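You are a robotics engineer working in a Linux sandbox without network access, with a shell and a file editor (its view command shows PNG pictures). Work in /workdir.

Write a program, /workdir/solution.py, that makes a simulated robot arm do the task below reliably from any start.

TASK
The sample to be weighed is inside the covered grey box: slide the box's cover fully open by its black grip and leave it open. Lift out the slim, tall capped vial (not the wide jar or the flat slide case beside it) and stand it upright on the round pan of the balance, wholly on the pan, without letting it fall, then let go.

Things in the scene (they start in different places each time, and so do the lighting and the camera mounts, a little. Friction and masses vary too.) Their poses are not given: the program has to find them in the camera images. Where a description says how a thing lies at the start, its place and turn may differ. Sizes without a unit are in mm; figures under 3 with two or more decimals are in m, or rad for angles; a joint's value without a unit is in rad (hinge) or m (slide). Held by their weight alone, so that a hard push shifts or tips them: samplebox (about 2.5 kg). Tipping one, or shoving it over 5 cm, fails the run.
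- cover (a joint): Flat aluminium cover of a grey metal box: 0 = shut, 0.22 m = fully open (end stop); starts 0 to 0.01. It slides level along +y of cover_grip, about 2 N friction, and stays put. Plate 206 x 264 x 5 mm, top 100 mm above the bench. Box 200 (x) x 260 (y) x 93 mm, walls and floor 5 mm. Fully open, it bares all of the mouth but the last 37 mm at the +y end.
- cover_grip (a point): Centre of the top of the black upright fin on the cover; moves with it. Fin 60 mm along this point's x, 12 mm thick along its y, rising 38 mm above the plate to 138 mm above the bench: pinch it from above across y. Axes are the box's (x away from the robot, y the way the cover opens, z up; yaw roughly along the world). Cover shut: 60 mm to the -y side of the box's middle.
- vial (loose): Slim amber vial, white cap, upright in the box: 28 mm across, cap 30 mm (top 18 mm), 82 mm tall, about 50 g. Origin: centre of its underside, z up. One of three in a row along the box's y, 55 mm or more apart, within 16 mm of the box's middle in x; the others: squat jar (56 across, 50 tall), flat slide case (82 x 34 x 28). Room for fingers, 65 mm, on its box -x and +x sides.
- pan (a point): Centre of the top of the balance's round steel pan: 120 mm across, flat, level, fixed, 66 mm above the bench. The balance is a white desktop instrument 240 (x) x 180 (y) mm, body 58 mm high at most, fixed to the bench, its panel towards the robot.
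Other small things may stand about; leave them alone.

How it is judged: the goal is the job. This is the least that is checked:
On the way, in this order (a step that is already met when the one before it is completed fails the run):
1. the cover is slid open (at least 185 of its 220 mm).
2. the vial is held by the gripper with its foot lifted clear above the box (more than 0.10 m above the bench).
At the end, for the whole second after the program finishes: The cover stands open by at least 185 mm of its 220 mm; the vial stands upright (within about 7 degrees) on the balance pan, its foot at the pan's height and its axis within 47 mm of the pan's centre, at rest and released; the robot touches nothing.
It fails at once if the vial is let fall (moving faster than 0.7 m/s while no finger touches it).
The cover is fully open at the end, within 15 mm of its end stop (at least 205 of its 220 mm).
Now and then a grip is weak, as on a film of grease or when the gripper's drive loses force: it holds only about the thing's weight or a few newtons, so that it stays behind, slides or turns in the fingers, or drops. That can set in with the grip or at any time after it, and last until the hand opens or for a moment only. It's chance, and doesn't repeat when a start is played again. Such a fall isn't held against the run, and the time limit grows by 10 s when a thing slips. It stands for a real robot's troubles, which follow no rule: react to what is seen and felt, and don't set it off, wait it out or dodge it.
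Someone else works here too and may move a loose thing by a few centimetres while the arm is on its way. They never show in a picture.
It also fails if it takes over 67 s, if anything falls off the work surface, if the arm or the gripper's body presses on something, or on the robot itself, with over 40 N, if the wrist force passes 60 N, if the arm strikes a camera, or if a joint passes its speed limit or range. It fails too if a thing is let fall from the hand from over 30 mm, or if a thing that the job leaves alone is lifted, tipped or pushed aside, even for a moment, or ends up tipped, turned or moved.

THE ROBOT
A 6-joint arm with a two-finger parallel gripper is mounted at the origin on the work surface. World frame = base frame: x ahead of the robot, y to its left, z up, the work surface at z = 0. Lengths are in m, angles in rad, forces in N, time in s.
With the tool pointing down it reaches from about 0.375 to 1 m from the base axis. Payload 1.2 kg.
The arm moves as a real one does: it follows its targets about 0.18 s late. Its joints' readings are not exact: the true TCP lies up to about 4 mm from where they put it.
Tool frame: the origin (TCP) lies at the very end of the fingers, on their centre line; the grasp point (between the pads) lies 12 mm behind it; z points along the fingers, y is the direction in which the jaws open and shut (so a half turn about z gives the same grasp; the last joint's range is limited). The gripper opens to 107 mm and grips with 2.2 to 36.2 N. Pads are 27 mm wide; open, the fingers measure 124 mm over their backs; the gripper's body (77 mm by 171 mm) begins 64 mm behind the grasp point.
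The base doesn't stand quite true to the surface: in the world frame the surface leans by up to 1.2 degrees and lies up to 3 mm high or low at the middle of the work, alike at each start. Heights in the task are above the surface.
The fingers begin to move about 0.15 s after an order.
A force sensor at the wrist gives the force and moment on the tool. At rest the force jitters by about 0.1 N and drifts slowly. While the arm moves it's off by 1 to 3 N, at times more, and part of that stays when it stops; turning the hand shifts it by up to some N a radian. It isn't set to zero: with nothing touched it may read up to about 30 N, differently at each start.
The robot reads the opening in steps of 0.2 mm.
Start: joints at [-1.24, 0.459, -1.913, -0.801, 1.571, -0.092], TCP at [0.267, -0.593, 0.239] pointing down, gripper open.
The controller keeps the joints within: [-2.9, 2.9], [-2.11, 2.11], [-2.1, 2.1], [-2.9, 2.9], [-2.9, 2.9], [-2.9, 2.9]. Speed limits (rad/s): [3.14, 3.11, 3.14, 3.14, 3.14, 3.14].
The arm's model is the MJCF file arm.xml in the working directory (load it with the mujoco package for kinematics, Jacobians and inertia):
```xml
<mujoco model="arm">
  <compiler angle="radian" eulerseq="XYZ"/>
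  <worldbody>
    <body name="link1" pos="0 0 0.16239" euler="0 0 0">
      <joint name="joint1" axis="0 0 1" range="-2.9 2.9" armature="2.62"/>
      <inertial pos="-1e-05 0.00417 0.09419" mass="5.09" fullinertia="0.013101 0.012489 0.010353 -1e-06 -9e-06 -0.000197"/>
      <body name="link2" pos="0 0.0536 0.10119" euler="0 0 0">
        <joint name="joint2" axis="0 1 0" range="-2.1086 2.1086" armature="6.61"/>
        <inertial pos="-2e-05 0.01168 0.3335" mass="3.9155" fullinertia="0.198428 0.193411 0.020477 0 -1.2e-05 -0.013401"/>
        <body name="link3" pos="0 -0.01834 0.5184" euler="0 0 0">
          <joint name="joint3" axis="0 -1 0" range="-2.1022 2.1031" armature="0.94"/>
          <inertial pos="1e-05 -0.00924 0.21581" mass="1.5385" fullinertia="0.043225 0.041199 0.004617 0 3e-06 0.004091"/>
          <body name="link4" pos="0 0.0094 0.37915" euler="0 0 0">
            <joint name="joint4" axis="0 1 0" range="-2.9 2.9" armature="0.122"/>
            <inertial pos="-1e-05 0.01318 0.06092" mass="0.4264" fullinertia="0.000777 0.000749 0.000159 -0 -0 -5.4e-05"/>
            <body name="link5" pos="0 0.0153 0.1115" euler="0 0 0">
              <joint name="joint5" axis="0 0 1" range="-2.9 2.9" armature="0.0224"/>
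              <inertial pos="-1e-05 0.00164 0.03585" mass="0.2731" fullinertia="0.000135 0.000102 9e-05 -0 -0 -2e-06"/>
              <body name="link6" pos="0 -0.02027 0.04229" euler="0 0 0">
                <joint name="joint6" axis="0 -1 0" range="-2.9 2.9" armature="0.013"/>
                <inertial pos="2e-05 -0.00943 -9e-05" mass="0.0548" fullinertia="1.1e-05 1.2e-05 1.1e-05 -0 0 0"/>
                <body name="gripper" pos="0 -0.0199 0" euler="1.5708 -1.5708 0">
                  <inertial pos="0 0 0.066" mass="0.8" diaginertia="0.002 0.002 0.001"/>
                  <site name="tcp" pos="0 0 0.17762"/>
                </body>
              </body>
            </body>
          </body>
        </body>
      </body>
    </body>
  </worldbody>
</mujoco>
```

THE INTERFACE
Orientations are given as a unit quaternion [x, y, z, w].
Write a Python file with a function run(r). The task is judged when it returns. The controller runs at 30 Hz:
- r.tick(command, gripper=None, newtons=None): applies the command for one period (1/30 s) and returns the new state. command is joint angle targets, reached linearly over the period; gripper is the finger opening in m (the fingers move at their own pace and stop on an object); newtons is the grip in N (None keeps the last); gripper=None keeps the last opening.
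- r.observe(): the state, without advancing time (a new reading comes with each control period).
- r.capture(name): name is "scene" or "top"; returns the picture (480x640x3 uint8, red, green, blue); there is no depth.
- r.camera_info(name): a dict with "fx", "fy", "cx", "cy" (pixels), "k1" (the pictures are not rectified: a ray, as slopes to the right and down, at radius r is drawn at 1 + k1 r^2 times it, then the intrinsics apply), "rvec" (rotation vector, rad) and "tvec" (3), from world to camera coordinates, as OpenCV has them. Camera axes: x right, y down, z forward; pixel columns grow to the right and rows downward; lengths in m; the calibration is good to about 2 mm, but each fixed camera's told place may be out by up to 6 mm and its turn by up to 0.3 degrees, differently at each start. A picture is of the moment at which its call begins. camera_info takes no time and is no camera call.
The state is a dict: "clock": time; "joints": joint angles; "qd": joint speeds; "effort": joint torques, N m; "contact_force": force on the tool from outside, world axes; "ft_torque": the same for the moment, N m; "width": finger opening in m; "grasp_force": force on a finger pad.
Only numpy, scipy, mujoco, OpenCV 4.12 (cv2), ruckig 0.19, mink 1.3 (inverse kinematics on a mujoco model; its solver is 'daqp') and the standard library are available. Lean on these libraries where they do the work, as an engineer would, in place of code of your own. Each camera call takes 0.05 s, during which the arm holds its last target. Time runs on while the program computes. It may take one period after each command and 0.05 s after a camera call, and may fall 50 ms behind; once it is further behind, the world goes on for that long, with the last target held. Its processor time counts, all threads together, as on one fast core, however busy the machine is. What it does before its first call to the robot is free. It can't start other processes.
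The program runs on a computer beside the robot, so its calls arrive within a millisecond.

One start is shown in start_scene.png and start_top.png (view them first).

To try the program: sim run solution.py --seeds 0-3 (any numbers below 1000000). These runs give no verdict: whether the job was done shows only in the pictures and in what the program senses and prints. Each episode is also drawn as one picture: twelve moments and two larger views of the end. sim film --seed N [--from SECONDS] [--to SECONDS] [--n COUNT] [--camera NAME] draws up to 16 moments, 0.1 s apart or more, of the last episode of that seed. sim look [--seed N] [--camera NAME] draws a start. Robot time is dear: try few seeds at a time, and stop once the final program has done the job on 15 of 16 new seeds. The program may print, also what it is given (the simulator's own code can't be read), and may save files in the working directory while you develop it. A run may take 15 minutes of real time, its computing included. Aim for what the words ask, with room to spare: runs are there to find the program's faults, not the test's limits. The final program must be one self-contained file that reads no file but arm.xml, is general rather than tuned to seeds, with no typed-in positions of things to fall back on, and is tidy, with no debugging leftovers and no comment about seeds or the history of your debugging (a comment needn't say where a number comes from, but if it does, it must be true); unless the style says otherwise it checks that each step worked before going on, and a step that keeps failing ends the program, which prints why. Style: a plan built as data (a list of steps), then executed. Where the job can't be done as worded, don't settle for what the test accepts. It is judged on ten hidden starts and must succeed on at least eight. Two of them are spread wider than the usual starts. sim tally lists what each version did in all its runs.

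```bash
cd /workdir; ls -la; cat arm.xml | head -5; sim --help; nproc
```

View /workdir/start_scene.png

View /workdir/start_top.png

```text
total 876
drwxr-xr-x  3 agent agent   4096 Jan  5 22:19 .
drwxr-xr-x 23 root  root    4096 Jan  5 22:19 ..
-rw-r--r--  1 agent agent   2074 Jan  1  1970 arm.xml
drwxr-xr-x  2 agent agent   4096 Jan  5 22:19 pics
-rw-r--r--  1 agent agent 474846 Jan  1  1970 start_scene.png
-rw-r--r--  1 agent agent 405266 Jan  1  1970 start_top.png
<mujoco model="arm">
  <compiler angle="radian" eulerseq="XYZ"/>
  <worldbody>
    <body name="link1" pos="0 0 0.16239" euler="0 0 0">
      <joint name="joint1" axis="0 0 1" range="-2.9 2.9" armature="2.62"/>
usage: sim [-h] {run,look,film,tally} ...

positional arguments:
  {run,look,film,tally}

options:
  -h, --help            show this help message and exit
4
```

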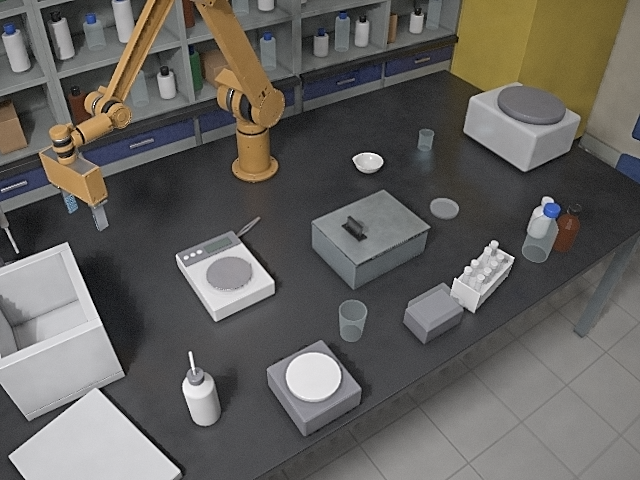

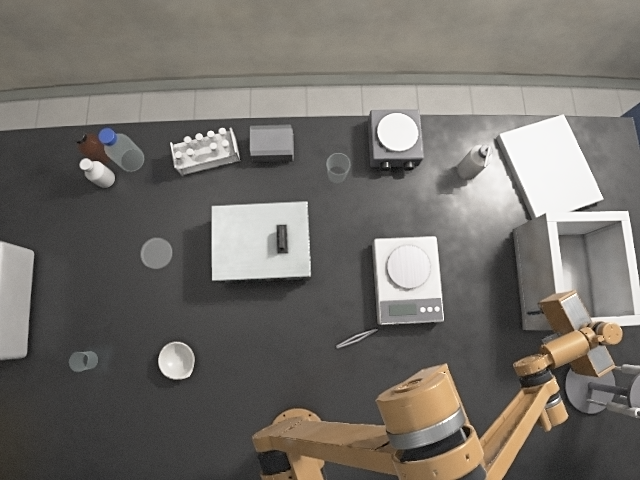

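```bash
cd /workdir; for c in run look film tally; do sim $c --help; done; ls pics; for s in 1 2 3 4 5 6; do sim look --seed $s --camera top; done; sim tally
```

```text
usage: sim run [-h] [--seeds SEEDS] [--film] program

positional arguments:
  program

options:
  -h, --help     show this help message and exit
  --seeds SEEDS
  --film
usage: sim look [-h] [--seed SEED] [--camera CAMERA]

options:
  -h, --help       show this help message and exit
  --seed SEED
  --camera CAMERA
usage: sim film [-h] [--seed SEED] [--from START] [--to STOP] [--n N]
                [--camera CAMERA]

options:
  -h, --help       show this help message and exit
  --seed SEED
  --from START
  --to STOP
  --n N
  --camera CAMERA
usage: sim tally [-h] [program]

positional arguments:
  program

options:
  -h, --help  show this help message and exit
picture: /workdir/pics/look_1.png
picture: /workdir/pics/look_2.png
picture: /workdir/pics/look_3.png
picture: /workdir/pics/look_4.png
picture: /workdir/pics/look_5.png
picture: /workdir/pics/look_6.png
no runs yet
```

```bash
cd /workdir; cat > grab.py <<'E'
import pickle,time,os
def run(r):
    d={n:(r.capture(n),r.camera_info(n)) for n in("scene","top")}
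    d['s']=r.observe()
    print(d['s'],d['scene'][1],d['top'][1])
    os.makedirs('data',exist_ok=True)
    pickle.dump(d,open('data/g_%d.pkl'%int(abs(d['top'][1]['tvec'][0])*1e6),'wb'))
E
sim run grab.py --seeds 0-3; ls data pics; python -c "
import cv2,numpy as np
I=[cv2.imread(f'pics/look_{i}.png') for i in range(1,7)];print(I[0].shape)
cv2.imwrite('m.png',np.vstack([np.hstack(I[:3]),np.hstack(I[3:])]))"
```

View /workdir/m.png

```text
seed 0: ran (1.4 s)
  peaks (forces smoothed over 0.04 s; joint_speed as a share of its limit): {'wrist_N': 0.04, 'joint_speed': 0.0}
  printed:
    {'clock': 0.1, 'joints': array([-1.24040074,  0.45911896, -1.91291848, -0.80004422,  1.57079883,
           -0.0923947 ]), 'qd': array([ 0.00041731, -0.00077636,  0.00116263,  0.00063525,  0.00064909,
            0.00090934]), 'effort': array([  0.42607962, -20.95746314,   8.94301673,  -1.98845393,
             0.05043136,   0.02804861]), 'contact_force': array([  5.78746085,  11.13108406, -18.68501063]), 'ft_torque': array([ 0.35836746, -0.02170593,  0.0965344 ]), 'grasp_force': 0.0, 'width': 0.106757} {'fx': 530.8827987600953, 'fy': 530.8827987600953, 'cx': 323.8912158372459, 'cy': 237.07004443107888, 'k1': -0.14520854350336193, 'rvec': array([ 2.10176643,  1.08060818, -0.48981683]), 'tvec': array([-0.25096871, -0.22894365,  1.84897445])} {'fx': 434.7507792469109, 'fy': 434.7507792469109, 'cx': 317.9596456654175, 'cy': 240.06915125375505, 'k1': -0.1019183940908495, 'rvec': array([ 2.09343165, -2.14608302,  0.21544529]), 'tvec': array([-0.06151792,  0.54287262,  1.14232384])}
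seed 1: ran (1.4 s)
  peaks (forces smoothed over 0.04 s; joint_speed as a share of its limit): {'wrist_N': 0.04, 'joint_speed': 0.0}
  printed:
    {'clock': 0.1, 'joints': array([-1.24041855,  0.45911897, -1.91292119, -0.80002159,  1.57078129,
           -0.09239428]), 'qd': array([ 0.00094616, -0.00036106,  0.00230267,  0.00201883,  0.00091785,
            0.00058762]), 'effort': array([ 3.61027112e-01, -2.09073177e+01,  8.94182841e+00, -1.91297986e+00,
           -1.13574400e-02,  5.19815622e-02]), 'contact_force': array([  1.81536133, -10.62653956,  -4.78213319]), 'ft_torque': array([0.03220451, 0.01119174, 0.00266676]), 'grasp_force': 0.0, 'width': 0.106757} {'fx': 530.8827987600953, 'fy': 530.8827987600953, 'cx': 323.8912158372459, 'cy': 237.07004443107888, 'k1': -0.14520854350336193, 'rvec': array([ 2.08614398,  1.05235354, -0.48690074]), 'tvec': array([-0.26639169, -0.22014142,  1.83542308])} {'fx': 434.7507792469109, 'fy': 434.7507792469109, 'cx': 317.9596456654175, 'cy': 240.06915125375505, 'k1': -0.1019183940908495, 'rvec': array([ 2.0702186 , -2.15514817,  0.21722886]), 'tvec': array([-0.03810445,  0.53974886,  1.16269356])}
seed 2: ran (1.4 s)
  peaks (forces smoothed over 0.04 s; joint_speed as a share of its limit): {'wrist_N': 0.04, 'joint_speed': 0.0}
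  printed:
    {'clock': 0.1, 'joints': array([-1.24042396,  0.45910803, -1.91291709, -0.80003695,  1.57080791,
           -0.09237903]), 'qd': array([ 4.17291242e-05,  8.85071438e-04, -1.87450183e-04,  7.20899719e-04,
            5.36536351e-04, -6.57709076e-04]), 'effort': array([ 3.25473065e-01, -2.08271058e+01,  8.86563895e+00, -1.85123024e+00,
           -8.63007545e-03, -4.85245042e-02]), 'contact_force': array([ -0.39662867,  -4.08079382, -16.21944707]), 'ft_torque': array([ 0.11283724, -0.23068461,  0.06084453]), 'grasp_force': 0.0, 'width': 0.106757} {'fx': 530.8827987600953, 'fy': 530.8827987600953, 'cx': 323.8912158372459, 'cy': 237.07004443107888, 'k1': -0.14520854350336193, 'rvec': array([ 2.11045256,  1.07318334, -0.51160416]), 'tvec': array([-0.24625758, -0.24353204,  1.85157586])} {'fx': 434.7507792469109, 'fy': 434.7507792469109, 'cx': 317.9596456654175, 'cy': 240.06915125375505, 'k1': -0.1019183940908495, 'rvec': array([ 2.01339057, -2.22832902,  0.23539669]), 'tvec': array([-0.01832642,  0.54930006,  1.16635039])}
seed 3: ran (1.4 s)
  peaks (forces smoothed over 0.04 s; joint_speed as a share of its limit): {'wrist_N': 0.04, 'joint_speed': 0.0}
  printed:
    {'clock': 0.1, 'joints': array([-1.24041369,  0.45912499, -1.9129266 , -0.80003166,  1.57079538,
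           -0.09239255]), 'qd': array([-2.47047828e-05, -5.48099451e-04, -5.97453569e-04,  7.07794197e-04,
            1.73619680e-03,  6.84374431e-04]), 'effort': array([ 3.81428624e-01, -2.09762371e+01,  8.92075034e+00, -1.97596756e+00,
           -5.59133642e-02,  7.05693610e-03]), 'contact_force': array([5.17334677, 0.00633599, 0.45532298]), 'ft_torque': array([-0.00465378, -0.06318484,  0.05287072]), 'grasp_force': 0.0, 'width': 0.106757} {'fx': 530.8827987600953, 'fy': 530.8827987600953, 'cx': 323.8912158372459, 'cy': 237.07004443107888, 'k1': -0.14520854350336193, 'rvec': array([ 2.10393287,  1.07935559, -0.49954609]), 'tvec': array([-0.24309838, -0.25005716,  1.85686946])} {'fx': 434.7507792469109, 'fy': 434.7507792469109, 'cx': 317.9596456654175, 'cy': 240.06915125375505, 'k1': -0.1019183940908495, 'rvec': array([ 2.15486214, -2.10628184,  0.17784465]), 'tvec': array([-0.05994679,  0.52080316,  1.18283778])}
4 run
data:
g_18326.pkl
g_38104.pkl
g_59946.pkl
g_61517.pkl

pics:
look_1.png
look_2.png
look_3.png
look_4.png
look_5.png
look_6.png
(480, 640, 3)
```

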